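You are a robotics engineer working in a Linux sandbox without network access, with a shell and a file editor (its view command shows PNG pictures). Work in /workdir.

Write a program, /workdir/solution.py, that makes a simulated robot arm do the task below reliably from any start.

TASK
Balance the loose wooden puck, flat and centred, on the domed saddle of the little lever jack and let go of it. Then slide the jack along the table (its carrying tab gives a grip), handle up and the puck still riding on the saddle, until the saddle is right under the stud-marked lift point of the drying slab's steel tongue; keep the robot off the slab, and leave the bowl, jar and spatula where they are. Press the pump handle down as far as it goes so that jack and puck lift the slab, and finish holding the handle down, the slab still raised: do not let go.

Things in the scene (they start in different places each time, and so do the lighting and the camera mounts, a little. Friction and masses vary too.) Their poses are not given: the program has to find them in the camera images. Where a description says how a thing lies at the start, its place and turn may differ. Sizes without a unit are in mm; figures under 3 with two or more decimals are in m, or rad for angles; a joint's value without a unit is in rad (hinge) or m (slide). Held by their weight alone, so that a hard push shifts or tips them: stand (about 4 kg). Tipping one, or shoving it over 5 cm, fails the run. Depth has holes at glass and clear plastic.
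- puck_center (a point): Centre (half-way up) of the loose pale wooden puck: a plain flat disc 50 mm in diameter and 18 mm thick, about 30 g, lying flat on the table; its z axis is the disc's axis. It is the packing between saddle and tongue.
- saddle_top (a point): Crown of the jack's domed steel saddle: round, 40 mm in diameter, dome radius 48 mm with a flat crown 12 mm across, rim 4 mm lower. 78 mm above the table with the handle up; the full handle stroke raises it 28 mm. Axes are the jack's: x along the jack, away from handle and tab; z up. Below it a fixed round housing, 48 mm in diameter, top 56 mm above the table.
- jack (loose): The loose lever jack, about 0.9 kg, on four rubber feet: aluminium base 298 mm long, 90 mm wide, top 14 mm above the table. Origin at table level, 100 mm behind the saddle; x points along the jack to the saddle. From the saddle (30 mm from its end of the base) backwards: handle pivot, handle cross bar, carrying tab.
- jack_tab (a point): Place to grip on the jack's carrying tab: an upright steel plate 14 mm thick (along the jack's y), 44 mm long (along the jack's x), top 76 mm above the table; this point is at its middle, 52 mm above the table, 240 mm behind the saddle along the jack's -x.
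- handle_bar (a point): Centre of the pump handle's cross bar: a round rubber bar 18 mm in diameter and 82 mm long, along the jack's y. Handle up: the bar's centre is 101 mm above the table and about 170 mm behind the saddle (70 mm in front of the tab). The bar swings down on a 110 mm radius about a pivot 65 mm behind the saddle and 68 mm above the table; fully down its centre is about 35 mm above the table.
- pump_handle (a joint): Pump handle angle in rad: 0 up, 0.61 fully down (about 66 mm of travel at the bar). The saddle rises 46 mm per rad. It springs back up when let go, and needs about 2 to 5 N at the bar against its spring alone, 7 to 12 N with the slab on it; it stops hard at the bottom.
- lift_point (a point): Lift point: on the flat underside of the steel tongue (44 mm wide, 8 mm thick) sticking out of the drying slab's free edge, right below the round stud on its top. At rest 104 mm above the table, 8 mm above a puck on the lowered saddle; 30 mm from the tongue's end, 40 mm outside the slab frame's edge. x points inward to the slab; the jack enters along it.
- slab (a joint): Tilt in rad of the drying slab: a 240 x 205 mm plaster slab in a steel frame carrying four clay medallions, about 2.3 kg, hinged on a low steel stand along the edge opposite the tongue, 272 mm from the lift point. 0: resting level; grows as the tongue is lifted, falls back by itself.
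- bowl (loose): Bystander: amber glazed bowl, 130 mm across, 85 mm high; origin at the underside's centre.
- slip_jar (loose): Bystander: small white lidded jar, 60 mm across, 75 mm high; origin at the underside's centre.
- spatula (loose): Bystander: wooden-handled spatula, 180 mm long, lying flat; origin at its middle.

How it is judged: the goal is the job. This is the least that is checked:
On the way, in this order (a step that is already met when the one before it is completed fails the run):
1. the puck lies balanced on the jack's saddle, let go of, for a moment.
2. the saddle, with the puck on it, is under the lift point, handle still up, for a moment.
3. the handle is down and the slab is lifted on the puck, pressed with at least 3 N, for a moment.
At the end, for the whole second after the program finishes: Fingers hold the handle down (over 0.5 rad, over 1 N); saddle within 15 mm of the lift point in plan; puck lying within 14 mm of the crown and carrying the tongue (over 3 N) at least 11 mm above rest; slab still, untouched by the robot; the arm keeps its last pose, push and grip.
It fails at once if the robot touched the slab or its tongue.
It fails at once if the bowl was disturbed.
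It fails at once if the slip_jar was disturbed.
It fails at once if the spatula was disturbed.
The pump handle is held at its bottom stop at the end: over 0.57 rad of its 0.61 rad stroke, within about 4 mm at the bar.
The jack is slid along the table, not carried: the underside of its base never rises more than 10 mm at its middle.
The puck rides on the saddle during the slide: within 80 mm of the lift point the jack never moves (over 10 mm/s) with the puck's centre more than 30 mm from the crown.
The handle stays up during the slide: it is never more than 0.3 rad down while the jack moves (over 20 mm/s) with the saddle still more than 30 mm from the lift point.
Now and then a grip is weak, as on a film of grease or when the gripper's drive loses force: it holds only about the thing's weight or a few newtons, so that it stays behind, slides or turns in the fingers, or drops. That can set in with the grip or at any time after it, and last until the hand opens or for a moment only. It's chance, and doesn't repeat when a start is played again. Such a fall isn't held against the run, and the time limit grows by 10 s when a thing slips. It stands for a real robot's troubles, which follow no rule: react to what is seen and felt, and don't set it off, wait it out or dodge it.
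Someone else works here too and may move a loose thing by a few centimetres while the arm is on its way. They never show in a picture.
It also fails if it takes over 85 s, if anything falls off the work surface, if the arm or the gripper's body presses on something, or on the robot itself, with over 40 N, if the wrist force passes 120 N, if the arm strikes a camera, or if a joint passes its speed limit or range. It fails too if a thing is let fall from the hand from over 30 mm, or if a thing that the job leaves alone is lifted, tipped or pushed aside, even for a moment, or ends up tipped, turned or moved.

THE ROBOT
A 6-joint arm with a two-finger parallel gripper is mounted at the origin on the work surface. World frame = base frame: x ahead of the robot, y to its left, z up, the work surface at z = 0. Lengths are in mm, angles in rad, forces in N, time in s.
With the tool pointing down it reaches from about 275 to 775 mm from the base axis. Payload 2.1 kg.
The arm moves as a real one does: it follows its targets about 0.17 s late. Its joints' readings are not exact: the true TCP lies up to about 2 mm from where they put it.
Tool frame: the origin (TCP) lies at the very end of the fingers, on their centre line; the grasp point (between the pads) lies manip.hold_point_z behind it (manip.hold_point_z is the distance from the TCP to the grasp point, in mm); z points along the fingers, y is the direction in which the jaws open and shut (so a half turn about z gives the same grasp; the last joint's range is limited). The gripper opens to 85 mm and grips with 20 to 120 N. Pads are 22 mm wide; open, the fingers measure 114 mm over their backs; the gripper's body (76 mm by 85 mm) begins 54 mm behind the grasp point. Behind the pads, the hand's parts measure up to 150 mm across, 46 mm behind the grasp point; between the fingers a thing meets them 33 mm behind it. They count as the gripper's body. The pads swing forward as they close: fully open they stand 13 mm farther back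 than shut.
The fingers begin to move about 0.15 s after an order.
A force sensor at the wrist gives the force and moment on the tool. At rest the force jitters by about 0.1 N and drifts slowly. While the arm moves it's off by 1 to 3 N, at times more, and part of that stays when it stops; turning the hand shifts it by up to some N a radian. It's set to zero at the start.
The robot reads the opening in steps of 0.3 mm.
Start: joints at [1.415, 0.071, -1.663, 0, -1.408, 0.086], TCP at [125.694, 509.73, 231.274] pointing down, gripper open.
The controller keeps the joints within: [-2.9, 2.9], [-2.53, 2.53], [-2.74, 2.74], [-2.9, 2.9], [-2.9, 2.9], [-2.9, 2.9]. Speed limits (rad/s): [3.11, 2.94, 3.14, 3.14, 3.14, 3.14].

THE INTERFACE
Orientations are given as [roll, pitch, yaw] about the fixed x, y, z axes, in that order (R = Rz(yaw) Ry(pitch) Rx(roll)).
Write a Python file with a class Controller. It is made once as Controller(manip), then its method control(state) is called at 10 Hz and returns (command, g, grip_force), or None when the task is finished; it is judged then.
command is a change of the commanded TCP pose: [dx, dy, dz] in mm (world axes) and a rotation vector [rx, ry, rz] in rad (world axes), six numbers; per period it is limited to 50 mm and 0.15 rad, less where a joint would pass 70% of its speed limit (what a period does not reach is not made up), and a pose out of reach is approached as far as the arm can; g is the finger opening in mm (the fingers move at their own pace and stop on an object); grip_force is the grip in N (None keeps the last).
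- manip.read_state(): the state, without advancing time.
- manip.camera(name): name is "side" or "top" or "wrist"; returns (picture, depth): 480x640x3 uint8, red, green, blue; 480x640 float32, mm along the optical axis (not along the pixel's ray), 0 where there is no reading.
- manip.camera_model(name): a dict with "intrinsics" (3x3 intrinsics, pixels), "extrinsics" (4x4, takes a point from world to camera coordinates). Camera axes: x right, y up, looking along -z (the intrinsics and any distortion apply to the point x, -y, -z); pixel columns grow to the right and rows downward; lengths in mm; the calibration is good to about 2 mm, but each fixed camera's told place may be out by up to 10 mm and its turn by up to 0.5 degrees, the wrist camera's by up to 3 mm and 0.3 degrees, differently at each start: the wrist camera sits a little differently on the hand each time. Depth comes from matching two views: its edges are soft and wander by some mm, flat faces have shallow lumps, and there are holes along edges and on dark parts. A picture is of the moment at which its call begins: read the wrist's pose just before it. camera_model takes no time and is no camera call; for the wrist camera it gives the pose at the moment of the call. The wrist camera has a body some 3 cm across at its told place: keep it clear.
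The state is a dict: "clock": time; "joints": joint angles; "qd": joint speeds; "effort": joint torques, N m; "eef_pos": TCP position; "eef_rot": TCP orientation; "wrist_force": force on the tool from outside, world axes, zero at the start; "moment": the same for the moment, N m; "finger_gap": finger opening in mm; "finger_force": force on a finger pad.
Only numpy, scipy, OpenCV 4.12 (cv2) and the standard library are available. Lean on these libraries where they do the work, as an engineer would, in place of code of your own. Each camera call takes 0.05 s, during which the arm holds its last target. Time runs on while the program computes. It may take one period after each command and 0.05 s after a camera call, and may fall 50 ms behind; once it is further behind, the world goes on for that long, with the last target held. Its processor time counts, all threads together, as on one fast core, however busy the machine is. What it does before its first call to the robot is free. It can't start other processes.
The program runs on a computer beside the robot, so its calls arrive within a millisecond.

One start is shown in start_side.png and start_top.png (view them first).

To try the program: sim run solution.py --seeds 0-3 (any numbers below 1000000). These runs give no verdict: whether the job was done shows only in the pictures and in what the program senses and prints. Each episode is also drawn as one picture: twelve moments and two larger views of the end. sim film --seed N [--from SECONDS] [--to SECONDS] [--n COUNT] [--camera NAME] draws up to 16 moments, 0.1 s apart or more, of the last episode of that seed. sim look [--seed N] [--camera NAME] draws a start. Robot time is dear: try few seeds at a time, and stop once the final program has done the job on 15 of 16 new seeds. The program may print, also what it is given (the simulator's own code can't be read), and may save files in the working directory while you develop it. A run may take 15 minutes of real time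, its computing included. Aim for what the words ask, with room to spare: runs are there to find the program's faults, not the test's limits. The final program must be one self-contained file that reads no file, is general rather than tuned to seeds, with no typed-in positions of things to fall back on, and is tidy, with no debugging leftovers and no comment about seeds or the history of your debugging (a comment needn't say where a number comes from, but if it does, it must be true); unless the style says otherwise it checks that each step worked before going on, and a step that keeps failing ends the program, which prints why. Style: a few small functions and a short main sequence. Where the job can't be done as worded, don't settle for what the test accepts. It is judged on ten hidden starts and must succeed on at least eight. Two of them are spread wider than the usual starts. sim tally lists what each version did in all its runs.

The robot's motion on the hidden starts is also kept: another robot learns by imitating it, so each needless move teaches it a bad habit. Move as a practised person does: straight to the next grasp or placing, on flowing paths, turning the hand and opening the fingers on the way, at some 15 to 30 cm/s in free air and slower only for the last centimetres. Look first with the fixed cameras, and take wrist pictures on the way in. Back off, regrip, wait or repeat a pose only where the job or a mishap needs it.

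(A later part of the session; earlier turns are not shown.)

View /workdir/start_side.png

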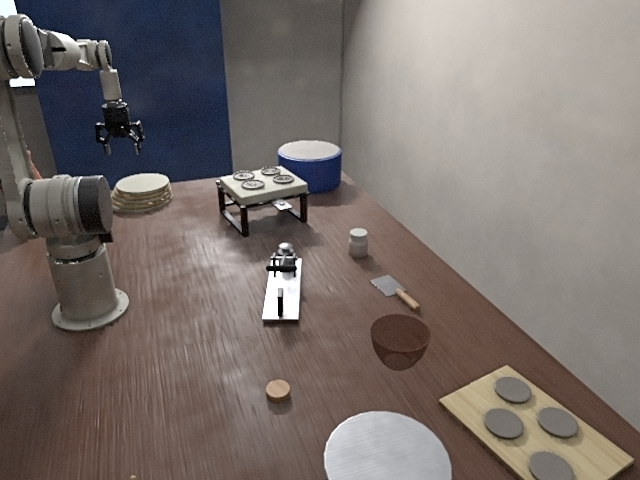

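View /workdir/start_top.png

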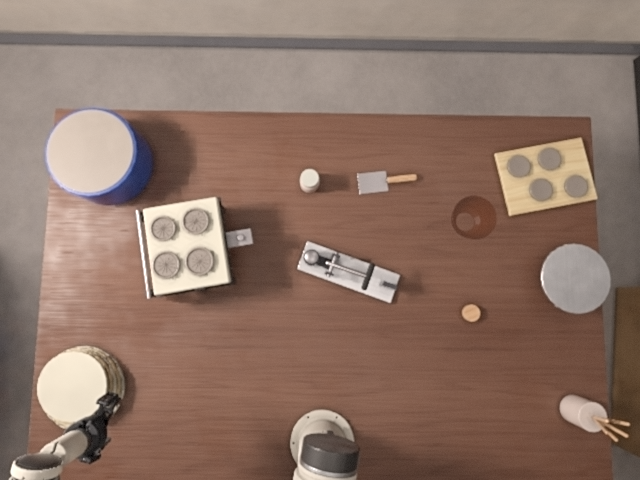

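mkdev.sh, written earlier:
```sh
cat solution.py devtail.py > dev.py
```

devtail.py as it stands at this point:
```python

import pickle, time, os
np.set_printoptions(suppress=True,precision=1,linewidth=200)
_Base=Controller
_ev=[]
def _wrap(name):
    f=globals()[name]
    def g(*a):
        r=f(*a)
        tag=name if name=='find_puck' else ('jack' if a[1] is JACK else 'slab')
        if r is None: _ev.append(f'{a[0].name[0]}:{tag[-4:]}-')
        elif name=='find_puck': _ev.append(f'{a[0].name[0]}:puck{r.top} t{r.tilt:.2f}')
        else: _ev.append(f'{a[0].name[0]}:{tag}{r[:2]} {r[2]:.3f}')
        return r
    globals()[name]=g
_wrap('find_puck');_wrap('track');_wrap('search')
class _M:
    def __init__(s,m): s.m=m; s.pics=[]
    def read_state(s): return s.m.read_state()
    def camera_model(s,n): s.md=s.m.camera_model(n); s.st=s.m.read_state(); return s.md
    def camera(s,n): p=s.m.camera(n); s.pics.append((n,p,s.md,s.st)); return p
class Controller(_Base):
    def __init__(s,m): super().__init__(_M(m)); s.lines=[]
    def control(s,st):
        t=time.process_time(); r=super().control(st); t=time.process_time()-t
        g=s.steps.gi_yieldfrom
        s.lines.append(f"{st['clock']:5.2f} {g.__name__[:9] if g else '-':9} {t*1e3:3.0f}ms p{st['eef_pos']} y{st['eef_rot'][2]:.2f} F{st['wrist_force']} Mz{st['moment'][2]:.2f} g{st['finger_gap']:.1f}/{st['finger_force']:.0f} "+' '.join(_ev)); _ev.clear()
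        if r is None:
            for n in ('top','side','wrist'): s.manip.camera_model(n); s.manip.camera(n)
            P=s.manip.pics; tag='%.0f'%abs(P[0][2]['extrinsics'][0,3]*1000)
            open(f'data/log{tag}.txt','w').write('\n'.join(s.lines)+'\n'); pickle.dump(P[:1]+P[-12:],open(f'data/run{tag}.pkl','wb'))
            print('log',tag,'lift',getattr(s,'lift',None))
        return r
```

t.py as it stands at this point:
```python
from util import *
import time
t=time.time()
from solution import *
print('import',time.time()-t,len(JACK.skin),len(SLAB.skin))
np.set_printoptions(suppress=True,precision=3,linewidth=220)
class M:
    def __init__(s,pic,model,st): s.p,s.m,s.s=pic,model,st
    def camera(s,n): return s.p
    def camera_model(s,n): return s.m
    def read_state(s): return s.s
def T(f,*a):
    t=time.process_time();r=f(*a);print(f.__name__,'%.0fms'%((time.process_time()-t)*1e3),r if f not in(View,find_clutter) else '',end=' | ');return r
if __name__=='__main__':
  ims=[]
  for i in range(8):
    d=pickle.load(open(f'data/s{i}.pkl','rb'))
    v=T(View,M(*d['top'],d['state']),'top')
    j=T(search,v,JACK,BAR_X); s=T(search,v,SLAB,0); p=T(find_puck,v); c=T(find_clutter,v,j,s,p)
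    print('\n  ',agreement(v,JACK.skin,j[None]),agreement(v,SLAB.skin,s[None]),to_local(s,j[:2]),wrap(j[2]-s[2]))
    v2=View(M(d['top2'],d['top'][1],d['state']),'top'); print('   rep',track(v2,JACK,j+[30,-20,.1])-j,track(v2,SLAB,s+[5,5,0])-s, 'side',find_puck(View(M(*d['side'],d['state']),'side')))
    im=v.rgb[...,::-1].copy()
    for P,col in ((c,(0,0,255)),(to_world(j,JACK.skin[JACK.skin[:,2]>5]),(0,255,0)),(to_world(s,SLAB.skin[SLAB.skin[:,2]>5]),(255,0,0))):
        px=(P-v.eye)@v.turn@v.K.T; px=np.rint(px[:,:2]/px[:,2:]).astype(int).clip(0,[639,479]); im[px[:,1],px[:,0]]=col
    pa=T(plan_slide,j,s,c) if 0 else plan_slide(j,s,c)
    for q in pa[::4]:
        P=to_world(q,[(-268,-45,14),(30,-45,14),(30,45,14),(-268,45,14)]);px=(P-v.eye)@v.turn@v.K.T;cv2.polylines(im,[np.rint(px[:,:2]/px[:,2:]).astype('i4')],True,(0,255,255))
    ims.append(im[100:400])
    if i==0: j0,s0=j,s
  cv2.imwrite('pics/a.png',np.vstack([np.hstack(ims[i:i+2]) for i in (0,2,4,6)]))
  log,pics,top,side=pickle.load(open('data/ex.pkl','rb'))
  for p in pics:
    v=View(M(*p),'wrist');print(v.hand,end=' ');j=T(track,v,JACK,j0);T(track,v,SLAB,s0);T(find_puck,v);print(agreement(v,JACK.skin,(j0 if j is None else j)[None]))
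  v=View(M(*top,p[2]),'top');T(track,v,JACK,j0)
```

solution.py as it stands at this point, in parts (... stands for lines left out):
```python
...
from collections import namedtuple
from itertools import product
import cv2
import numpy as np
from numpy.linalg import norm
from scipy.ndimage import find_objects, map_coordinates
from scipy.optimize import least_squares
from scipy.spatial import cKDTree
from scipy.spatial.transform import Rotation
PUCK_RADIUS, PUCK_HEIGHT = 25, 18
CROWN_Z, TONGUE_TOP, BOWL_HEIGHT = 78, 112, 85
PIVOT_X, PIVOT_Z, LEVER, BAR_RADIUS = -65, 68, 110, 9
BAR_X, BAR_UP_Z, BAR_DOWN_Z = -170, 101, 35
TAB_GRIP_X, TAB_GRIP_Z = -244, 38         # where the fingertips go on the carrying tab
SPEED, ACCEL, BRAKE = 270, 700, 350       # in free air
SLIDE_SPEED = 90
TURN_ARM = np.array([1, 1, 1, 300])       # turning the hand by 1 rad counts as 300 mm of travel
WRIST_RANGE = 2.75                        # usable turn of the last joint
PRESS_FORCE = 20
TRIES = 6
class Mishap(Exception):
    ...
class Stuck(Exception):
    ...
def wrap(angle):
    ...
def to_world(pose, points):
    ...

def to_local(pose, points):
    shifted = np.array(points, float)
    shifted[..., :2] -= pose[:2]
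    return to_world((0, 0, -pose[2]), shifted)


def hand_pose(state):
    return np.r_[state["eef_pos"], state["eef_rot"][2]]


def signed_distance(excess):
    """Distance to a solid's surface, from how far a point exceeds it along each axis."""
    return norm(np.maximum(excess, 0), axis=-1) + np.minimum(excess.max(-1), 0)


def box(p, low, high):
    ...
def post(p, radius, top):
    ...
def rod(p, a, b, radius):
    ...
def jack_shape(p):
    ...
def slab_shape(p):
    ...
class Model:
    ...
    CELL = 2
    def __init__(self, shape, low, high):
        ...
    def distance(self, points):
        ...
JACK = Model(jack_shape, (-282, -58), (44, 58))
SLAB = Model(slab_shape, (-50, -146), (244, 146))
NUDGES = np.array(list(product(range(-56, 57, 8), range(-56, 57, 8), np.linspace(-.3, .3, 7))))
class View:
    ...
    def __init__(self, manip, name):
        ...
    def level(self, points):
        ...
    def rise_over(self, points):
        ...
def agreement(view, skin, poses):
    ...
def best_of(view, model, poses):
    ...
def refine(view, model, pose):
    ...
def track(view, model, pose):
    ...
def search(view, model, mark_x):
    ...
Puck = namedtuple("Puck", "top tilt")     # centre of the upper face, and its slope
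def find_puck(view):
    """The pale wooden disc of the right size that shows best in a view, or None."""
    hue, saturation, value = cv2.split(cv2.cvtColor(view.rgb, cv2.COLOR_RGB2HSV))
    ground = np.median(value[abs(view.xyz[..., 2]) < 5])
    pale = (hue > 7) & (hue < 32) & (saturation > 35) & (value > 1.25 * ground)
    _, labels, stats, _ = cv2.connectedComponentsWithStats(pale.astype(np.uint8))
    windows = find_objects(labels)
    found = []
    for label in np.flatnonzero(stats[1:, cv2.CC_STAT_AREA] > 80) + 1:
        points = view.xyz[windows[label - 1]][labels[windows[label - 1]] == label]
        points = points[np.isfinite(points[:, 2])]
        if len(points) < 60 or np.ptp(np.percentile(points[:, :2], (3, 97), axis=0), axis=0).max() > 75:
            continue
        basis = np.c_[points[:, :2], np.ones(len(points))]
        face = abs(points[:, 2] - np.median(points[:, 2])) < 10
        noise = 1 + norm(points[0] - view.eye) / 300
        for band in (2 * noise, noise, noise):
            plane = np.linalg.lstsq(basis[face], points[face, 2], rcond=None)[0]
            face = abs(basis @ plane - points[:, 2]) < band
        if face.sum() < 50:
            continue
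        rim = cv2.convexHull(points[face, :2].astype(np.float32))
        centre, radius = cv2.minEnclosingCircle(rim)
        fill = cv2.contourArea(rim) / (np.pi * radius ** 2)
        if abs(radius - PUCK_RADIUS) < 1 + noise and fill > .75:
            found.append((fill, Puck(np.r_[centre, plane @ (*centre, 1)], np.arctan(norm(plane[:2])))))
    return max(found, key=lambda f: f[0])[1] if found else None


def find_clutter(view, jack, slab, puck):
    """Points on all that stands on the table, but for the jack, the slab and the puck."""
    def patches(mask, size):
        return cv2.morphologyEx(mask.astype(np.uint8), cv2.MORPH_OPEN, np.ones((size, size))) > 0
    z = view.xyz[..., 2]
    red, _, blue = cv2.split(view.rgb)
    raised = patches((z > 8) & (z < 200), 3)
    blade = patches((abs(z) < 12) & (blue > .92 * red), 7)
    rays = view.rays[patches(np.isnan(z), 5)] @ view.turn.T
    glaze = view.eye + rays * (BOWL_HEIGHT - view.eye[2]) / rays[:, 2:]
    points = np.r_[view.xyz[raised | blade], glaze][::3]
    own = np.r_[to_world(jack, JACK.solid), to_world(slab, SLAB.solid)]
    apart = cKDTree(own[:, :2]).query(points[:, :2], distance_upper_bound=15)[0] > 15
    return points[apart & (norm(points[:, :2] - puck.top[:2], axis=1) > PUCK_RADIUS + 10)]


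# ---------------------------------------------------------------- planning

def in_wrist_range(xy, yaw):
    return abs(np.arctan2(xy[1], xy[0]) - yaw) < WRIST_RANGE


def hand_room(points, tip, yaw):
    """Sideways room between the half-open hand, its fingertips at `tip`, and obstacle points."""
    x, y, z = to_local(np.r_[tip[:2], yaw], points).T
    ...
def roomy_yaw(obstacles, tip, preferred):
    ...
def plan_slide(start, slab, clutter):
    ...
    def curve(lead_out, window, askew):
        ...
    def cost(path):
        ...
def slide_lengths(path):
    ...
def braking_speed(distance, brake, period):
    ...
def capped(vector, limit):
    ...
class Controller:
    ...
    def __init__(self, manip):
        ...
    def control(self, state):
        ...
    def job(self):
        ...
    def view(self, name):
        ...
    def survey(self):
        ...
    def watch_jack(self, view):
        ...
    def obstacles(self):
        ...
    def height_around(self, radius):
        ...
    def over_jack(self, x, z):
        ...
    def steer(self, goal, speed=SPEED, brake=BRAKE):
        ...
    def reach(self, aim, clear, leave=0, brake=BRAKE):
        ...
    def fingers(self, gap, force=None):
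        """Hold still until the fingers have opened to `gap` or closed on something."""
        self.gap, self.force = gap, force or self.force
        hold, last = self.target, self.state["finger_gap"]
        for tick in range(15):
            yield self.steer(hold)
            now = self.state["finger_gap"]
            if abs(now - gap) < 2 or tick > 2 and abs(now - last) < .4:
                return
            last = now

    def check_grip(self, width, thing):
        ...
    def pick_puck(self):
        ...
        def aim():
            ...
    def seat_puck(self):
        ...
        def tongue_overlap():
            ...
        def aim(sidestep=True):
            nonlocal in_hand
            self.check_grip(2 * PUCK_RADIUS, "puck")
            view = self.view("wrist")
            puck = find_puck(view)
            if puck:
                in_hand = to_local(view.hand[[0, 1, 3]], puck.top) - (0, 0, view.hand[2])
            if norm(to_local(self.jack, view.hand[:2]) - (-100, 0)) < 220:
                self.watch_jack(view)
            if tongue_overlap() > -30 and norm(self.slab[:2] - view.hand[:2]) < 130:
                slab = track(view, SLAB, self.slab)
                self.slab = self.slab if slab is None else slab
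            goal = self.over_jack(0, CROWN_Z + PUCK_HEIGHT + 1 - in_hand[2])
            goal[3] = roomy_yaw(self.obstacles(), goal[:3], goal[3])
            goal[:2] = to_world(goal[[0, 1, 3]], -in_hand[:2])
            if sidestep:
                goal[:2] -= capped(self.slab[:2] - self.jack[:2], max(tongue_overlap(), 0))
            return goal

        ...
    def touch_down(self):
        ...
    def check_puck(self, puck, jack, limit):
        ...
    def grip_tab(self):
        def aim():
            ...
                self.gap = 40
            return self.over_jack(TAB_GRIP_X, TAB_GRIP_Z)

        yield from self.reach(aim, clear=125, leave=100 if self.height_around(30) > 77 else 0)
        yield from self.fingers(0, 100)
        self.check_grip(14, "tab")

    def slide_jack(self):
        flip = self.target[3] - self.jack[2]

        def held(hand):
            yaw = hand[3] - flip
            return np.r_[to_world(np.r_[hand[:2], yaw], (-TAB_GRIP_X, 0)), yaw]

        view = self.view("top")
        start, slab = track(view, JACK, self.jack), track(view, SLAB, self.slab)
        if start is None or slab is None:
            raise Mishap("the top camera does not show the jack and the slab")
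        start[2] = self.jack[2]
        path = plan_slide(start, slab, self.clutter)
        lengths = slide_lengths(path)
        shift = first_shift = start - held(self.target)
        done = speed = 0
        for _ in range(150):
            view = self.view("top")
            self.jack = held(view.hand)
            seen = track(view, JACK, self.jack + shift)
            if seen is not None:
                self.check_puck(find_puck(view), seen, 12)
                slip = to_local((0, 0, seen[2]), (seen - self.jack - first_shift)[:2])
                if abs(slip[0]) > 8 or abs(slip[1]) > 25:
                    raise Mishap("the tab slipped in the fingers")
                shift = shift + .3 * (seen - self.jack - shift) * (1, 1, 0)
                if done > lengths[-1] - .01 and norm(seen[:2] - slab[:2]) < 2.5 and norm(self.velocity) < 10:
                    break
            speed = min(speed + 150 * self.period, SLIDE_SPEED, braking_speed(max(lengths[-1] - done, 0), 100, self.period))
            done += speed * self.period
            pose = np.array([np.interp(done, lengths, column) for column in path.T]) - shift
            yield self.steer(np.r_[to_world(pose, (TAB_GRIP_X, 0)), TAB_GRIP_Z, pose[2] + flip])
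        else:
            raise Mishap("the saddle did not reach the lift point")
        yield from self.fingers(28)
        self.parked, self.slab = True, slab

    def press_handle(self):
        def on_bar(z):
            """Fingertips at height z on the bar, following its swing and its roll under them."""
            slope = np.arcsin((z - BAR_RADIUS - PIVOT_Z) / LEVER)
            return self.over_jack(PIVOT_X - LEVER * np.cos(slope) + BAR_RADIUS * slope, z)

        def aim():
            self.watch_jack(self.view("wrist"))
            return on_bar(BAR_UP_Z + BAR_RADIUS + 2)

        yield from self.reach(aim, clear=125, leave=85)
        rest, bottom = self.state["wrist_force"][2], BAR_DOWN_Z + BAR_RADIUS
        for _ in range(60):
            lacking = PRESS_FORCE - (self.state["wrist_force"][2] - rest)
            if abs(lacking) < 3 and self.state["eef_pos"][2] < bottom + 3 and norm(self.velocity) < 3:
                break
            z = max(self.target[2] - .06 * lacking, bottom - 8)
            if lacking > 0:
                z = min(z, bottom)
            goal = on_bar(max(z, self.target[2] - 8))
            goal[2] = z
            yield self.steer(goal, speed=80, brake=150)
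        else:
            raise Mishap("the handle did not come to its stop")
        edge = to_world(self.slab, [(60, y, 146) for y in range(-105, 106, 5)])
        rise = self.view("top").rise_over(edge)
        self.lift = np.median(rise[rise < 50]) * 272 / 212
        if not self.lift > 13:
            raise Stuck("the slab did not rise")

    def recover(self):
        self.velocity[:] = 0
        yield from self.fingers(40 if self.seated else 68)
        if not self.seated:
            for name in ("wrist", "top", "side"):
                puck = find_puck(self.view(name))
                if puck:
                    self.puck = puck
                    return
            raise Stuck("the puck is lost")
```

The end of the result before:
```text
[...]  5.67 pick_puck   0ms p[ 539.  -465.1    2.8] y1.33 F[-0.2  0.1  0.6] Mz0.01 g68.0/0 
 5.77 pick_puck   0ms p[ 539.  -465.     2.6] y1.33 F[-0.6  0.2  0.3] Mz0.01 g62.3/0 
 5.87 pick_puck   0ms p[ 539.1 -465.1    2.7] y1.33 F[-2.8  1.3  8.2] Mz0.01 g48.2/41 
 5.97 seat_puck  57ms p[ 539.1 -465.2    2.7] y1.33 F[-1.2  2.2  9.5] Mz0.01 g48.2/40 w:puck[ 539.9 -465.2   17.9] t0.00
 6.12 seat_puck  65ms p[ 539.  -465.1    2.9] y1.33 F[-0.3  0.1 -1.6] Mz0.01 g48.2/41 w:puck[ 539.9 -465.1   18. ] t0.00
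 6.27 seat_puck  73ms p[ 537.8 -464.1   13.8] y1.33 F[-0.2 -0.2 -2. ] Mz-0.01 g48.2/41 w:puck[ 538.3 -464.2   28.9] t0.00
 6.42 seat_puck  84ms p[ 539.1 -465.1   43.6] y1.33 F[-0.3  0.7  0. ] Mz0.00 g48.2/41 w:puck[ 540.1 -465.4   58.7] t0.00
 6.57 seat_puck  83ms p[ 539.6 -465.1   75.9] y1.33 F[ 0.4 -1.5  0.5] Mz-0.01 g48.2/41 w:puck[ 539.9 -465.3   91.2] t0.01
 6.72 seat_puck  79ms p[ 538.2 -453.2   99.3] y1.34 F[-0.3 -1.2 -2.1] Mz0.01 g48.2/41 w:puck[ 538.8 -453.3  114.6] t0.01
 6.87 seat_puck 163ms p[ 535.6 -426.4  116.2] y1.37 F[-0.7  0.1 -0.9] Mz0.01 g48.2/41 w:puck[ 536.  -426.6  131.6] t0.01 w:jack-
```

```bash
cd /workdir; rm data/run*; python3 - <<'E'
s=open('solution.py').read()
a=s.index('    def slide_jack'); b=s.index('    def press_handle')
s=s[:a]+'''    def slide_jack(self):
        """The top camera places the lift point relative to the jack; the wrist camera shows how
        the jack sits in the fingers."""
        def hold_in(view):
            return np.r_[to_local(self.jack, view.hand[:2]), view.hand[3] - self.jack[2]]

        view = self.view("top")
        first_hold = hold = hold_in(view)
        start, slab = track(view, JACK, self.jack), track(view, SLAB, self.slab)
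        if start is None or slab is None:
            raise Mishap("the top camera does not show the jack and the slab")
        top_error = (start - self.jack) * (1, 1, 0)
        path = plan_slide(self.jack + top_error, slab, self.clutter)
        lengths = slide_lengths(path)
        done = speed = 0
        for tick in range(1, 120):
            speed = min(speed + 30, SLIDE_SPEED, braking_speed(max(lengths[-1] - done, 0), 100, self.period))
            done += speed * self.period
            pose = np.array([np.interp(done, lengths, column) for column in path.T]) - top_error
            yield self.steer(np.r_[to_world(pose, hold[:2]), TAB_GRIP_Z, pose[2] + hold[2]])

            in_the_open = norm(self.jack[:2] - slab[:2]) > 70
            view = self.view("top" if in_the_open and tick % 3 == 0 else "wrist")
            yaw = view.hand[3] - hold[2]
            self.jack = np.r_[to_world(np.r_[view.hand[:2], yaw], -hold[:2]), yaw]
            if view.name == "top":
                seen = track(view, JACK, self.jack + top_error)
                if seen is not None:
                    self.check_puck(find_puck(view), seen, 12)
                    top_error += .25 * (seen - self.jack - top_error) * (1, 1, 0)
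            elif self.watch_jack(view):
                if np.any(abs(wrap_last(hold_in(view) - first_hold)) > (6, 6, .08)):
                    raise Mishap("the tab slipped in the fingers")
                hold = hold + .4 * (hold_in(view) - hold)
                if norm((self.jack + top_error - slab)[:2]) < 2.5 and norm(self.velocity) < 12:
                    self.parked, self.slab = True, slab
                    yield from self.fingers(28)
                    return
        raise Mishap("the saddle did not reach the lift point")

'''.replace('wrap_last(hold_in(view) - first_hold)','hold_in(view) - first_hold')+s[b:]
s=s.replace('''def hand_pose(state):
    return np.r_[state["eef_pos"], state["eef_rot"][2]]
''','''def hand_pose(state):
    """The hand's pose, with its yaw counted on from the arm's bearing as the last joint turns."""
    bearing = np.arctan2(state["eef_pos"][1], state["eef_pos"][0])
    return np.r_[state["eef_pos"], bearing + wrap(state["eef_rot"][2] - bearing)]
''')
s=s.replace("hold, last = self.target, self","hold, last = hand_pose(self.state), self")
s=s.replace("if tongue_overlap() > -30 and norm(self.slab[:2] - view.hand[:2]) < 130:","if tongue_overlap() > -30 and norm(self.slab[:2] - view.hand[:2]) < 130 and view.hand[2] > 115:")
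s=s.replace("        self.velocity[:] = 0\n","")
open('solution.py','w').write(s)
s=open('devtail.py').read()
s=s.replace("pickle.dump(P[:1]+P[-12:],open(f'data/run{tag}.pkl','wb'))","[pickle.dump(P[i:i+20],open(f'data/run{tag}_{i:03d}.pkl','wb')) for i in range(0,len(P),20)]")
open('devtail.py','w').write(s)
E
df -h . | tail -1; sh mkdev.sh; sim run dev.py --seeds 16-19
```

```text
/dev/vda        252G  2.5G   79G   4% /
seed 16: ran (21.33 s, 0.08 s of it while the program computed)
  peaks (forces smoothed over 0.04 s; joint_speed as a share of its limit): {'wrist_N': 20.73, 'joint_speed': 0.27}; upsets: ['puck was moved 20 mm at 3.1 s']
  printed:
    Holding the handle down, slab raised.
    log 36730 lift 20.527948737634464
seed 17: ran (36.78 s, 0.33 s of it while the program computed)
  peaks (forces smoothed over 0.04 s; joint_speed as a share of its limit): {'wrist_N': 20.82, 'joint_speed': 0.27}
  printed:
    Mishap at 29.5 s: the saddle did not reach the lift point.
    Holding the handle down, slab raised.
    log 32592 lift 21.867689768658856
seed 18: ran (20.76 s, 0.16 s of it while the program computed)
  peaks (forces smoothed over 0.04 s; joint_speed as a share of its limit): {'wrist_N': 22.3, 'joint_speed': 0.27}; upsets: ['puck was moved 35 mm at 3.2 s']
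  printed:
    Holding the handle down, slab raised.
    log 21997 lift 19.73760632877543
seed 19: ran (21.63 s, 0.08 s of it while the program computed)
  peaks (forces smoothed over 0.04 s; joint_speed as a share of its limit): {'wrist_N': 20.9, 'joint_speed': 0.31}
  printed:
    Holding the handle down, slab raised.
    log 12100 lift 20.246737101006232
seed 16 drawn, picture: /workdir/pics/film_18_16.png
seed 17 drawn, picture: /workdir/pics/film_18_17.png
seed 18 drawn, picture: /workdir/pics/film_18_18.png
seed 19 drawn, picture: /workdir/pics/film_18_19.png
4 run
```

```bash
cd /workdir; grep -E 'slide' data/log32592.txt| cut -c1-200 | head -40; grep -E 'slide' data/log32592.txt| cut -c1-200 | tail -12; echo;  grep -E 'slide' data/log36730.txt| cut -c1-200; grep -c 'seat.*puck-' data/log*
```

```text
11.62 slide_jac 159ms p[ 518.8 -200.3   38.8] y1.75 F[-0.5  0.7  1.3] Mz-0.20 g12.7/97 t:jack[471.9  45.1] 1.759 t:slab[605.9 104.2] 1.497
11.78 slide_jac 219ms p[ 518.9 -200.4   38.8] y1.75 F[-2.1  1.6  1.4] Mz-0.17 g12.7/97 w:jack[475.8  39.9] 1.743
11.93 slide_jac 102ms p[ 521.8 -201.1   38.7] y1.75 F[-6.2  2.5  8.3] Mz0.49 g12.7/99 w:jack[476.5  38.7] 1.753
12.07 slide_jac  85ms p[ 528.  -202.2   38.7] y1.74 F[-6.7  0.6 12.6] Mz0.87 g12.7/99 t:jack[477.6  42.8] 1.772 t:puck[478.6  43.9  94.1] t0.07
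12.22 slide_jac 124ms p[ 533.7 -203.8   38.7] y1.72 F[-6.9  1.2 13.8] Mz1.02 g12.7/100 w:jack[494.4  37.1] 1.728
12.38 slide_jac  60ms p[ 536.7 -204.8   38.7] y1.68 F[-5.1  1.9 13.7] Mz1.16 g12.7/100 w:jack[506.3  37.4] 1.691
12.53 slide_jac  65ms p[ 536.  -205.5   38.7] y1.63 F[-2.7  1.4 13.3] Mz1.23 g12.7/100 t:jack[513.3  43.9] 1.660 t:puck[515.7  40.9  94.6] t0.02
12.68 slide_jac  58ms p[ 531.8 -205.3   38.7] y1.56 F[-1.2 -1.3 11.7] Mz1.22 g12.7/100 w:jack[530.4  38.8] 1.572
12.82 slide_jac 103ms p[ 525.6 -203.5   38.7] y1.49 F[-0.9 -1.3 10.3] Mz1.19 g12.7/100 w:jack[542.4  40. ] 1.498
12.97 slide_jac  60ms p[ 519.6 -199.3   38.7] y1.41 F[-3.6 -3.   6.9] Mz1.11 g12.7/99 t:jack[549.7  47.5] 1.437 t:puck[549.8  46.9  95.7] t0.10
13.12 slide_jac  54ms p[ 518.4 -192.7   38.7] y1.35 F[-5.  -3.9  7.8] Mz0.96 g12.7/99 w:jack[569.4  46. ] 1.357
13.28 slide_jac  55ms p[ 524.  -184.    38.7] y1.31 F[-5.9 -5.1  8.6] Mz0.80 g12.7/99 w:jack[584.3  52.6] 1.317
13.43 slide_jac 158ms p[ 532.5 -173.9   38.7] y1.30 F[-6.7 -7.4  9.6] Mz0.63 g12.7/99 w:jack[596.8  61.6] 1.300
13.57 slide_jac  55ms p[ 539.3 -163.    38.7] y1.29 F[-4.8 -8.6 10.1] Mz0.40 g12.7/99 w:jack[605.3  72. ] 1.292
13.72 slide_jac  57ms p[ 543.5 -152.6   38.7] y1.29 F[-2.5 -7.9  8.6] Mz0.16 g12.7/98 w:jack[610.5  82.1] 1.288
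13.88 slide_jac  73ms p[ 545.7 -144.7   38.7] y1.29 F[-2.5 -8.5  7.2] Mz-0.02 g12.7/98 w:jack[612.9  90. ] 1.287
14.03 slide_jac 133ms p[ 546.6 -140.    38.7] y1.29 F[-0.9 -8.1  7.6] Mz-0.16 g12.7/98 w:jack[613.6  94.8] 1.288
14.18 slide_jac  52ms p[ 546.8 -138.8   38.7] y1.30 F[-0.7 -8.6  7.3] Mz-0.24 g12.7/98 w:jack[614.   95.9] 1.287
14.32 slide_jac  52ms p[ 546.8 -138.7   38.7] y1.30 F[-0.7 -8.4  7.3] Mz-0.34 g12.7/98 w:jack[613.8  96. ] 1.288
14.47 slide_jac  97ms p[ 546.8 -138.7   38.7] y1.30 F[-0.3 -7.9  7.5] Mz-0.46 g12.7/98 w:jack[613.9  96. ] 1.288
14.62 slide_jac  55ms p[ 546.8 -138.7   38.7] y1.30 F[ 0.  -7.5  7.5] Mz-0.57 g12.7/99 w:jack[613.7  96.1] 1.288
14.78 slide_jac 128ms p[ 546.8 -138.6   38.7] y1.30 F[ 0.1 -7.   7.4] Mz-0.66 g12.7/99 w:jack[613.8  96.1] 1.288
14.93 slide_jac 102ms p[ 546.9 -138.6   38.7] y1.30 F[ 0.2 -6.4  7.6] Mz-0.74 g12.7/99 w:jack[614.   96.1] 1.287
15.07 slide_jac 117ms p[ 546.9 -138.6   38.7] y1.30 F[ 0.8 -6.4  7.4] Mz-0.81 g12.7/99 w:jack[613.8  96.2] 1.288
15.22 slide_jac 126ms p[ 546.9 -138.5   38.7] y1.31 F[ 1.  -5.7  8. ] Mz-0.87 g12.7/99 w:jack[613.6  96.3] 1.290
15.38 slide_jac 100ms p[ 547.  -138.5   38.7] y1.31 F[ 1.1 -5.3  8.1] Mz-0.94 g12.7/99 w:jack[613.8  96.3] 1.289
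15.53 slide_jac  53ms p[ 547.  -138.5   38.7] y1.31 F[ 1.3 -5.4  8.2] Mz-0.97 g12.7/99 w:jack[613.5  96.4] 1.290
15.68 slide_jac  66ms p[ 547.  -138.4   38.7] y1.31 F[ 1.6 -5.3  8.6] Mz-1.03 g12.7/99 w:jack[613.5  96.4] 1.290
15.82 slide_jac  58ms p[ 547.  -138.4   38.7] y1.31 F[ 1.8 -5.3  8.5] Mz-1.05 g12.7/99 w:jack[613.6  96.4] 1.290
15.97 slide_jac  80ms p[ 547.1 -138.3   38.7] y1.31 F[ 1.7 -5.   7.7] Mz-1.06 g12.7/99 w:jack[613.4  96.6] 1.291
16.12 slide_jac  87ms p[ 547.1 -138.3   38.7] y1.31 F[ 2.  -4.7  7.9] Mz-1.07 g12.7/99 w:jack[613.4  96.6] 1.291
16.27 slide_jac  99ms p[ 547.1 -138.3   38.7] y1.31 F[ 1.9 -5.2  8.2] Mz-1.10 g12.7/99 w:jack[613.3  96.6] 1.291
16.43 slide_jac  55ms p[ 547.1 -138.3   38.7] y1.31 F[ 1.6 -4.7  8.1] Mz-1.11 g12.7/99 w:jack[613.4  96.6] 1.291
16.57 slide_jac 113ms p[ 547.1 -138.3   38.7] y1.31 F[ 1.9 -4.7  8.4] Mz-1.14 g12.7/99 w:jack[613.3  96.7] 1.291
16.73 slide_jac  51ms p[ 547.1 -138.3   38.7] y1.31 F[ 2.  -4.9  8.4] Mz-1.16 g12.7/100 w:jack[613.4  96.6] 1.291
16.88 slide_jac  52ms p[ 547.1 -138.3   38.7] y1.31 F[ 1.8 -4.9  8.4] Mz-1.19 g12.7/100 w:jack[613.1  96.7] 1.293
17.02 slide_jac  67ms p[ 547.1 -138.3   38.7] y1.31 F[ 2.1 -4.8  8.3] Mz-1.20 g12.7/100 w:jack[613.3  96.7] 1.291
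17.18 slide_jac 128ms p[ 547.1 -138.3   38.7] y1.31 F[ 2.  -4.8  8.4] Mz-1.20 g12.7/100 w:jack[613.2  96.7] 1.292
17.32 slide_jac  53ms p[ 547.1 -138.3   38.7] y1.31 F[ 1.9 -4.9  8.5] Mz-1.22 g12.7/100 w:jack[613.3  96.6] 1.292
17.48 slide_jac  54ms p[ 547.1 -138.3   38.7] y1.31 F[ 2.1 -5.   8.4] Mz-1.22 g12.7/100 w:jack[613.3  96.6] 1.292
29.18 slide_jac  50ms p[ 547.2 -138.2   38.7] y1.32 F[ 1.9 -4.5  8.5] Mz-1.17 g12.7/100 w:jack[613.1  96.8] 1.293
29.32 slide_jac  80ms p[ 547.2 -138.2   38.7] y1.32 F[ 2.  -4.5  8.6] Mz-1.16 g12.7/100 w:jack[613.1  96.8] 1.293
30.48 slide_jac 246ms p[ 547.4 -138.1   38.8] y1.31 F[ 0.4 -0.5  1.9] Mz-0.65 g12.7/97 t:jack[608.5 107. ] 1.310 t:slab[605.6 104.7] 1.502
30.68 slide_jac 312ms p[ 547.4 -138.1   38.8] y1.32 F[1.3 2.8 3.5] Mz-0.70 g12.7/97 w:jack[612.4  97.3] 1.296
30.88 slide_jac 117ms p[ 546.8 -141.1   38.7] y1.32 F[3.1 8.2 8.2] Mz-0.36 g12.7/98 w:jack[610.6  94.6] 1.302
31.03 slide_jac  73ms p[ 545.1 -147.5   38.7] y1.32 F[3.  7.7 8.8] Mz-0.20 g12.7/98 w:jack[607.8  88.6] 1.307
31.18 slide_jac  64ms p[ 543.9 -150.5   38.7] y1.32 F[5.  6.1 7.5] Mz-0.21 g12.7/98 w:jack[607.   85.4] 1.305
31.33 slide_jac  80ms p[ 543.9 -149.2   38.8] y1.32 F[-1.7 -9.5  9.1] Mz-0.12 g12.7/98 w:jack[606.8  86.8] 1.306
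31.48 slide_jac  85ms p[ 544.8 -144.7   38.8] y1.32 F[-1.6 -9.1  9.2] Mz-0.05 g12.7/98 w:jack[607.7  91.3] 1.306
31.63 slide_jac  95ms p[ 545.1 -143.    38.7] y1.31 F[-2.1 -9.2  9.7] Mz0.01 g12.7/98 w:jack[608.1  93. ] 1.305
31.78 slide_jac   0ms p[ 545.2 -142.8   38.7] y1.31 F[-1.2 -9.3  9.1] Mz0.04 g12.7/98 
31.88 slide_jac   0ms p[ 544.9 -142.4   38.5] y1.31 F[ 0.  -0.3  0.2] Mz-0.01 g18.8/0 

12.03 slide_jac 270ms p[ 617.5 -229.3   38.8] y1.48 F[0.9 0.7 0.4] Mz-0.23 g12.7/97 t:jack[636.9  14.9] 1.458 t:slab[533.4 285.4] 1.849
12.18 slide_jac 186ms p[ 617.4 -229.3   38.7] y1.48 F[ 4.2 -0.8  2.1] Mz-0.22 g13.7/30 w:jack[641.5  13.7] 1.468
12.33 slide_jac 161ms p[ 615.1 -228.    38.2] y1.47 F[ 5.8 -2.8  2.3] Mz-0.37 g13.7/27 w:jack[640.1  14.1] 1.463
12.48 slide_jac  67ms p[ 608.5 -223.5   37.8] y1.48 F[ 4.9 -4.1  0.9] Mz-0.46 g13.7/27 t:jack[631.8  18.8] 1.463 t:puck[631.3  16.   95.7] t0.01
12.63 slide_jac 142ms p[ 600.1 -216.2   37.8] y1.48 F[ 3.3 -4.  -1.2] Mz-0.49 g14.1/27 w:jack[629.5  21.4] 1.444
12.78 slide_jac 140ms p[ 590.7 -207.3   37.9] y1.48 F[ 3.1 -3.3 -1.8] Mz-0.51 g13.1/97 w:jack[616.5  30. ] 1.458
12.93 slide_jac  61ms p[ 582.4 -196.5   37.9] y1.49 F[ 2.3 -4.1 -0.5] Mz-0.32 g13.1/97 t:jack[601.   44.2] 1.491 t:puck[601.2  44.3  94.6] t0.04
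13.08 slide_jac 162ms p[ 574.8 -184.3   37.9] y1.49 F[ 1.  -5.9 -0.5] Mz-0.36 g13.1/97 w:jack[597.   53.4] 1.474
13.23 slide_jac 184ms p[ 568.2 -171.9   37.9] y1.49 F[ 2.3 -4.7 -0.8] Mz-0.30 g13.1/97 w:jack[590.   65.7] 1.475
13.38 slide_jac  75ms p[ 562.3 -159.2   37.9] y1.49 F[ 0.3 -5.5 -1.9] Mz-0.26 g13.1/97 t:jack[578.5  79.3] 1.466 t:puck[578.5  79.7  95. ] t0.11
13.53 slide_jac  62ms p[ 557.  -146.2   37.9] y1.49 F[ 2.  -5.4 -1.6] Mz-0.23 g13.1/97 w:jack[578.3  91.4] 1.477
13.68 slide_jac 113ms p[ 552.7 -133.1   37.9] y1.49 F[ 0.4 -4.6 -1.2] Mz-0.20 g13.1/97 w:jack[573.8 104.6] 1.478
13.83 slide_jac  66ms p[ 548.8 -119.8   37.9] y1.49 F[ 1.6 -5.5 -2.2] Mz-0.17 g13.1/97 t:jack[565.5 119.7] 1.480 t:puck[566.9 117.3  94.7] t0.07
13.98 slide_jac 102ms p[ 545.3 -106.4   37.9] y1.49 F[-0.1 -3.4 -3.7] Mz-0.21 g13.1/97 w:jack[566.2 131.3] 1.479
14.13 slide_jac  87ms p[543.7 -93.2  38. ] y1.50 F[-0.9 -3.7 -3.8] Mz-0.17 g13.1/97 w:jack[563.1 144.7] 1.485
14.28 slide_jac  93ms p[545.3 -80.5  38. ] y1.52 F[ 0.1 -4.2 -4.1] Mz-0.16 g12.7/97 t:jack[554.6 160.4] 1.504 t:puck[554.6 159.7  93.9] t0.08
14.43 slide_jac  50ms p[549.9 -69.1  38.2] y1.54 F[ 0.8 -3.4 -4.3] Mz-0.12 g12.7/97 w:jack[558.4 169.4] 1.531
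14.58 slide_jac 112ms p[556.2 -58.5  38. ] y1.58 F[ 0.6 -3.8 -4.2] Mz-0.11 g12.7/97 w:jack[556.9 180.2] 1.564
14.73 slide_jac 133ms p[563.2 -48.2  37.9] y1.61 F[-0.5 -4.1 -3.2] Mz-0.10 g12.7/97 t:jack[549.8 191.9] 1.605 t:puck[549.7 190.3  93.3] t0.06
14.88 slide_jac  94ms p[570.8 -37.7  37.9] y1.65 F[-0.4 -3.8 -1.7] Mz-0.09 g12.7/97 w:jack[553.5 200.2] 1.639
15.03 slide_jac  58ms p[578.8 -27.2  37.9] y1.69 F[-1.7 -3.8 -2.3] Mz-0.07 g12.7/97 w:jack[552.4 210. ] 1.677
15.18 slide_jac  57ms p[586.4 -16.3  37.9] y1.73 F[-1.4 -4.1 -1.3] Mz-0.04 g12.7/97 t:jack[545.6 223. ] 1.721 t:puck[546.  220.3  94.7] t0.13
15.33 slide_jac  53ms p[593.7  -5.   38. ] y1.77 F[ 0.5 -3.3 -2.9] Mz0.05 g12.7/97 w:jack[549.4 229.5] 1.754
15.48 slide_jac  57ms p[600.    6.8  37.9] y1.80 F[ 0.6 -6.1 -0.3] Mz-0.03 g12.7/97 w:jack[547.7 239.6] 1.787
15.63 slide_jac  86ms p[605.1  19.3  37.9] y1.83 F[ 0.8 -4.4 -0.4] Mz0.04 g12.7/97 w:jack[545.7 250.5] 1.818
15.78 slide_jac 160ms p[607.4  31.9  37.9] y1.85 F[ 0.7 -3.5 -2.9] Mz0.05 g12.7/97 w:jack[543.4 261.8] 1.838
15.93 slide_jac  55ms p[607.1  43.   38. ] y1.86 F[ 1.3 -2.6 -4.1] Mz0.03 g12.7/97 w:jack[541.2 272.4] 1.847
16.08 slide_jac 106ms p[606.1  50.2  37.9] y1.86 F[ 1.7 -3.4 -3.2] Mz0.01 g12.7/97 w:jack[539.6 279.4] 1.849
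16.23 slide_jac  59ms p[605.1  53.2  38.1] y1.86 F[ 1.1 -2.9 -3.4] Mz-0.00 g12.7/97 w:jack[538.7 282.5] 1.848
16.38 slide_jac   0ms p[604.9  53.9  38. ] y1.86 F[ 1.2 -2.3 -3.7] Mz0.01 g12.7/97 
16.48 slide_jac   0ms p[604.9  54.1  38.1] y1.86 F[ 0.5  0.1 -0.2] Mz0.01 g18.8/0 
data/log1002.txt:0
data/log12100.txt:0
data/log13511.txt:23
data/log14775.txt:0
data/log21997.txt:0
data/log31805.txt:0
data/log32592.txt:0
data/log36730.txt:0
data/log4302.txt:2
```

```bash
cd /workdir; sim film --seed 12 --from 4.5 --to 10.5 --n 6 --camera wrist; cat > t2.py <<'E'
from t import *
import glob,sys
def load(tag): return sum([pickle.load(open(f,'rb')) for f in sorted(glob.glob(f'data/run{tag}_*.pkl'))],[])
def V(p): return View(M(*p[1:]),p[0])
if __name__=='__main__':
  ims=[]
  for tag in (32592,36730,21997,12100):
    v=V(load(tag)[0]); j=search(v,JACK,BAR_X); s=search(v,SLAB,0); p=find_puck(v); c=find_clutter(v,j,s,p)
    im=v.rgb[...,::-1].copy()
    px=(c-v.eye)@v.turn@v.K.T; px=np.rint(px[:,:2]/px[:,2:]).astype(int).clip(0,[639,479]); im[px[:,1],px[:,0]]=(0,0,255)
    for q in T(plan_slide,j,s,c)[::4] if 0 else plan_slide(j,s,c)[::4]:
        P=to_world(q,[(-268,-45,14),(30,-45,14),(30,45,14),(-268,45,14)]);px=(P-v.eye)@v.turn@v.K.T;cv2.polylines(im,[np.rint(px[:,:2]/px[:,2:]).astype('i4')],True,(0,255,255))
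    ims.append(cv2.resize(im[100:400],None,fx=1.5,fy=1.5))
  cv2.imwrite('pics/a.png',np.vstack([np.hstack(ims[i:i+2]) for i in (0,2)]))
E
python3 t2.py; ls -t pics | head -3
```

View /workdir/pics/a.png

```text
picture: /workdir/pics/part_0_12.png
import 6.028490781784058 271 453
a.png
part_0_12.png
film_18_19.png
```

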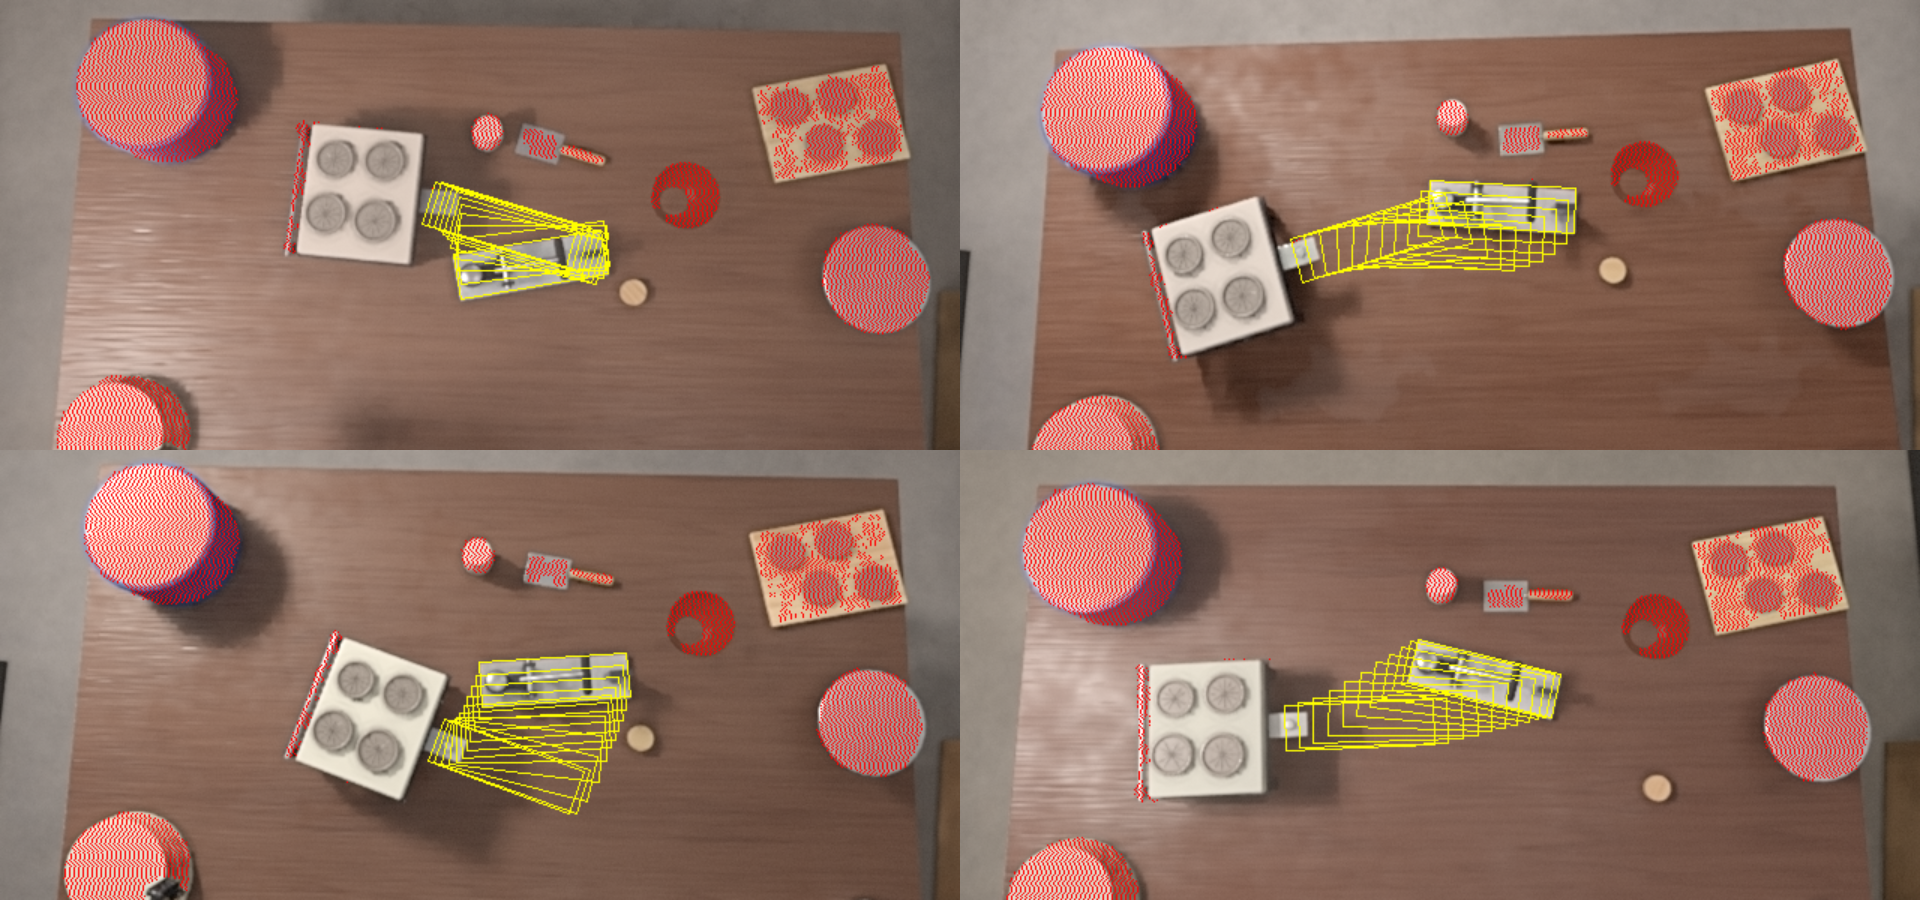

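```bash
cd /workdir; cat > t3.py <<'E'
from t2 import *
v=V(load(32592)[0]); j=search(v,JACK,BAR_X); s=search(v,SLAB,0); p=find_puck(v); c=find_clutter(v,j,s,p)
l=to_local(s,c); print(l[(l[:,0]>-300)&(l[:,0]<60)&(abs(l[:,1])<80)])
E
python3 t3.py
```

View /workdir/pics/part_0_12.png

```text
import 5.87242865562439 271 453
[[ 25.015 -36.009  18.714]]
```

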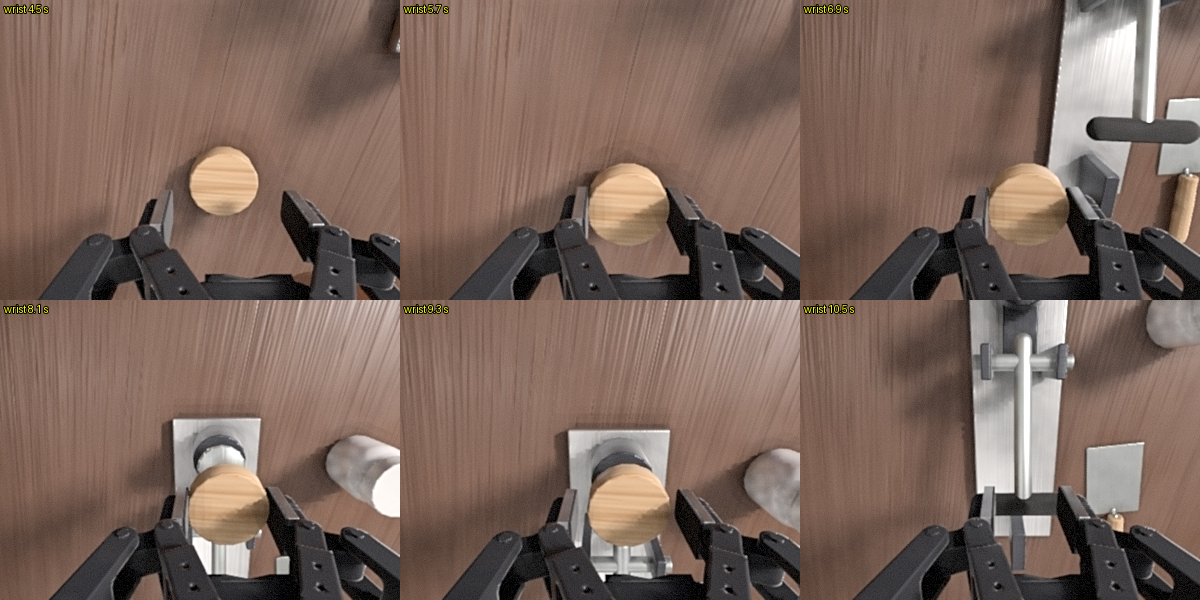

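```bash
cd /workdir; python3 - <<'E'
s=open('solution.py').read()
a=s.index('    ground = np.median'); b=s.index('    _, labels')
s=s[:a]+'''    wood = (hue > 9) & (hue < 35) & (saturation > 42) & (value > 70) & ~(view.xyz[..., 2] < 7)
'''+s[b:]
s=s.replace('pale.astype','wood.astype')
a=s.index('    raised = patches')
b=s.index('\n\n# ---------------------------------------------------------------- planning')
s=s[:a]+'''    raised = (z > 8) & (z < 200)
    blade = patches((abs(z) < 12) & (blue > .92 * red), 7)
    things = raised | blade
    known = np.r_[to_world(jack, JACK.solid), to_world(slab, SLAB.solid)][:, :2]
    plan = view.xyz[things][:, :2]
    things[things] = (np.isinf(cKDTree(known).query(plan, distance_upper_bound=15)[0])
                      & (norm(plan - puck.top[:2], axis=1) > PUCK_RADIUS + 10))
    rays = view.rays[patches(np.isnan(z), 5)] @ view.turn.T      # the bowl's glaze gives no depth
    bowl = view.eye + rays * (BOWL_HEIGHT - view.eye[2]) / rays[:, 2:]
    return np.r_[view.xyz[patches(things, 3)], bowl][::3]
'''+s[b:]
open('solution.py','w').write(s)
E
cat > t3.py <<'E'
from t2 import *
def stats(v,p):
    hsv=cv2.cvtColor(v.rgb,cv2.COLOR_RGB2HSV); m=(norm(v.xyz[...,:2]-p.top[:2],axis=2)<21)&(abs(v.xyz[...,2]-p.top[2])<5)
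    b=(abs(v.xyz[...,2]-14)<2)&(norm(v.xyz[...,:2]-p.top[:2],axis=2)>35)
    return np.percentile(hsv[m],(2,98),axis=0).T.ravel(), (np.percentile(hsv[b][:,1],(50,90)) if b.sum()>3000 and v.name=='wrist' else '')
for i in range(8):
    d=pickle.load(open(f'data/s{i}.pkl','rb'))
    for c in ('top','side'):
        v=View(M(*d[c],d['state']),c);p=find_puck(v);print(i,c,p and (p.top,stats(v,p)))
for tag in (32592,36730,21997,12100):
    P=load(tag)[:75]; R=[(V(p)) for p in P]; F=[find_puck(v) for v in R]
    print(tag,''.join(v.name[0].upper() if f else '.' for v,f in zip(R,F)))
    for k in (0,12,25,32):
        if F[k]: print('  ',stats(R[k],F[k]))
    print(np.std([to_local(v.hand[[0,1,3]],f.top)[:2] for v,f in list(zip(R,F))[20:35] if f],axis=0))
    v=R[0];j=search(v,JACK,BAR_X); s=search(v,SLAB,0); c=find_clutter(v,j,s,F[0]); l=to_local(s,c); print(l[(l[:,0]>-300)&(l[:,0]<60)&(abs(l[:,1])<80)])
E
python3 t3.py
```

```text
import 7.663798570632935 271 453
0 top (array([ 453.172, -438.77 ,   17.107]), (array([ 13.,  14.,  78.,  93., 232., 249.]), ''))
0 side (array([ 451.292, -442.168,   17.415]), (array([ 13.,  14.,  63.,  79., 217., 239.]), ''))
1 top (array([ 476.054, -482.855,   16.056]), (array([ 15.  ,  16.  ,  81.  ,  99.  , 219.28, 231.  ]), ''))
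1 side (array([ 481.003, -492.804,   17.728]), (array([ 16.  ,  17.  ,  69.  ,  81.  , 222.  , 231.38]), ''))
2 top (array([ 393.795, -274.691,   16.277]), (array([ 13. ,  15. ,  85. , 110. , 192.4, 223.3]), ''))
2 side None
3 top (array([ 459.274, -494.078,   16.096]), (array([ 15.  ,  16.  ,  71.62,  89.38, 221.62, 232.  ]), ''))
3 side (array([ 456.508, -481.258,   16.806]), (array([ 15.,  18.,  54.,  68., 186., 201.]), ''))
4 top (array([ 522.053, -263.488,   14.427]), (array([ 14.  ,  15.  ,  79.  ,  95.28, 206.  , 220.  ]), ''))
4 side (array([ 522.694, -272.447,   15.101]), (array([ 13.  ,  16.  ,  50.  ,  63.  , 154.66, 220.34]), ''))
5 top (array([ 490.371, -470.246,   16.921]), (array([ 15. ,  17. ,  70. ,  82. , 221. , 232.4]), ''))
5 side (array([ 490.435, -471.333,   17.496]), (array([ 15.,  18.,  40.,  52., 208., 236.]), ''))
6 top (array([ 435.4  , -411.114,   15.261]), (array([ 14.,  15.,  81.,  97., 195., 213.]), ''))
6 side (array([ 441.602, -400.378,   15.376]), (array([ 14.  ,  16.  ,  70.58,  96.  , 111.  , 128.42]), ''))
7 top (array([ 483.176, -437.689,   15.556]), (array([ 14. ,  15. ,  79.9,  93.1, 222. , 236.1]), ''))
7 side (array([ 483.161, -430.747,   16.803]), (array([ 16.  ,  17.  ,  62.  ,  78.  , 206.  , 223.04]), ''))
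32592 T.....WWWWWWWWWWWWWWWWWWWWWWWWWWWWWWWWWWWWW..........T..T..T..T............
   (array([ 14.  ,  15.  ,  75.  ,  93.  , 197.  , 215.44]), '')
   (array([ 14.,  15.,  81., 100., 201., 235.]), array([6., 8.]))
   (array([ 14.,  15.,  83., 103., 173., 222.]), array([6., 7.]))
   (array([ 14.,  15.,  83., 101., 198., 238.]), array([6., 7.]))
[0.158 0.218]
[]
36730 T......WWWWWWWWW.............W........WWWWWWW..........T..T..T..T..T..T..T.
   (array([ 15.,  17.,  77.,  92., 210., 223.]), '')
   (array([ 16.,  17.,  80.,  91., 234., 250.]), array([6., 9.]))
[0. 0.]
[]
21997 T....WWWWWWWWWWWWWWWWWWWWWWWWWWWWWWWWWWWWWWWWWW..........T..T..T..T........
   (array([ 16.  ,  18.  ,  72.28,  88.  , 172.64, 205.  ]), '')
   (array([ 16.,  17.,  81.,  97., 169., 233.]), array([5., 7.]))
   (array([ 16.,  17.,  81.,  97., 177., 219.]), array([5., 7.]))
   (array([ 16.,  18.,  79.,  97., 157., 234.]), array([6., 9.]))
[0.145 0.21 ]
[]
12100 T..WWWWWWWWWWWWWWWWWWWWWWWWWWWWWWWWWWWWWWWWWWWW..........T..T..T..T..T..T..
   (array([ 13.  ,  15.  ,  78.  ,  94.  , 189.28, 218.36]), '')
   (array([ 14.,  15.,  79.,  94., 213., 245.]), '')
   (array([ 14.,  15.,  80.,  94., 192., 238.]), array([5., 6.]))
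   (array([ 14.,  15.,  81.,  95., 191., 230.]), array([5., 8.]))
[0.305 0.213]
[]
```

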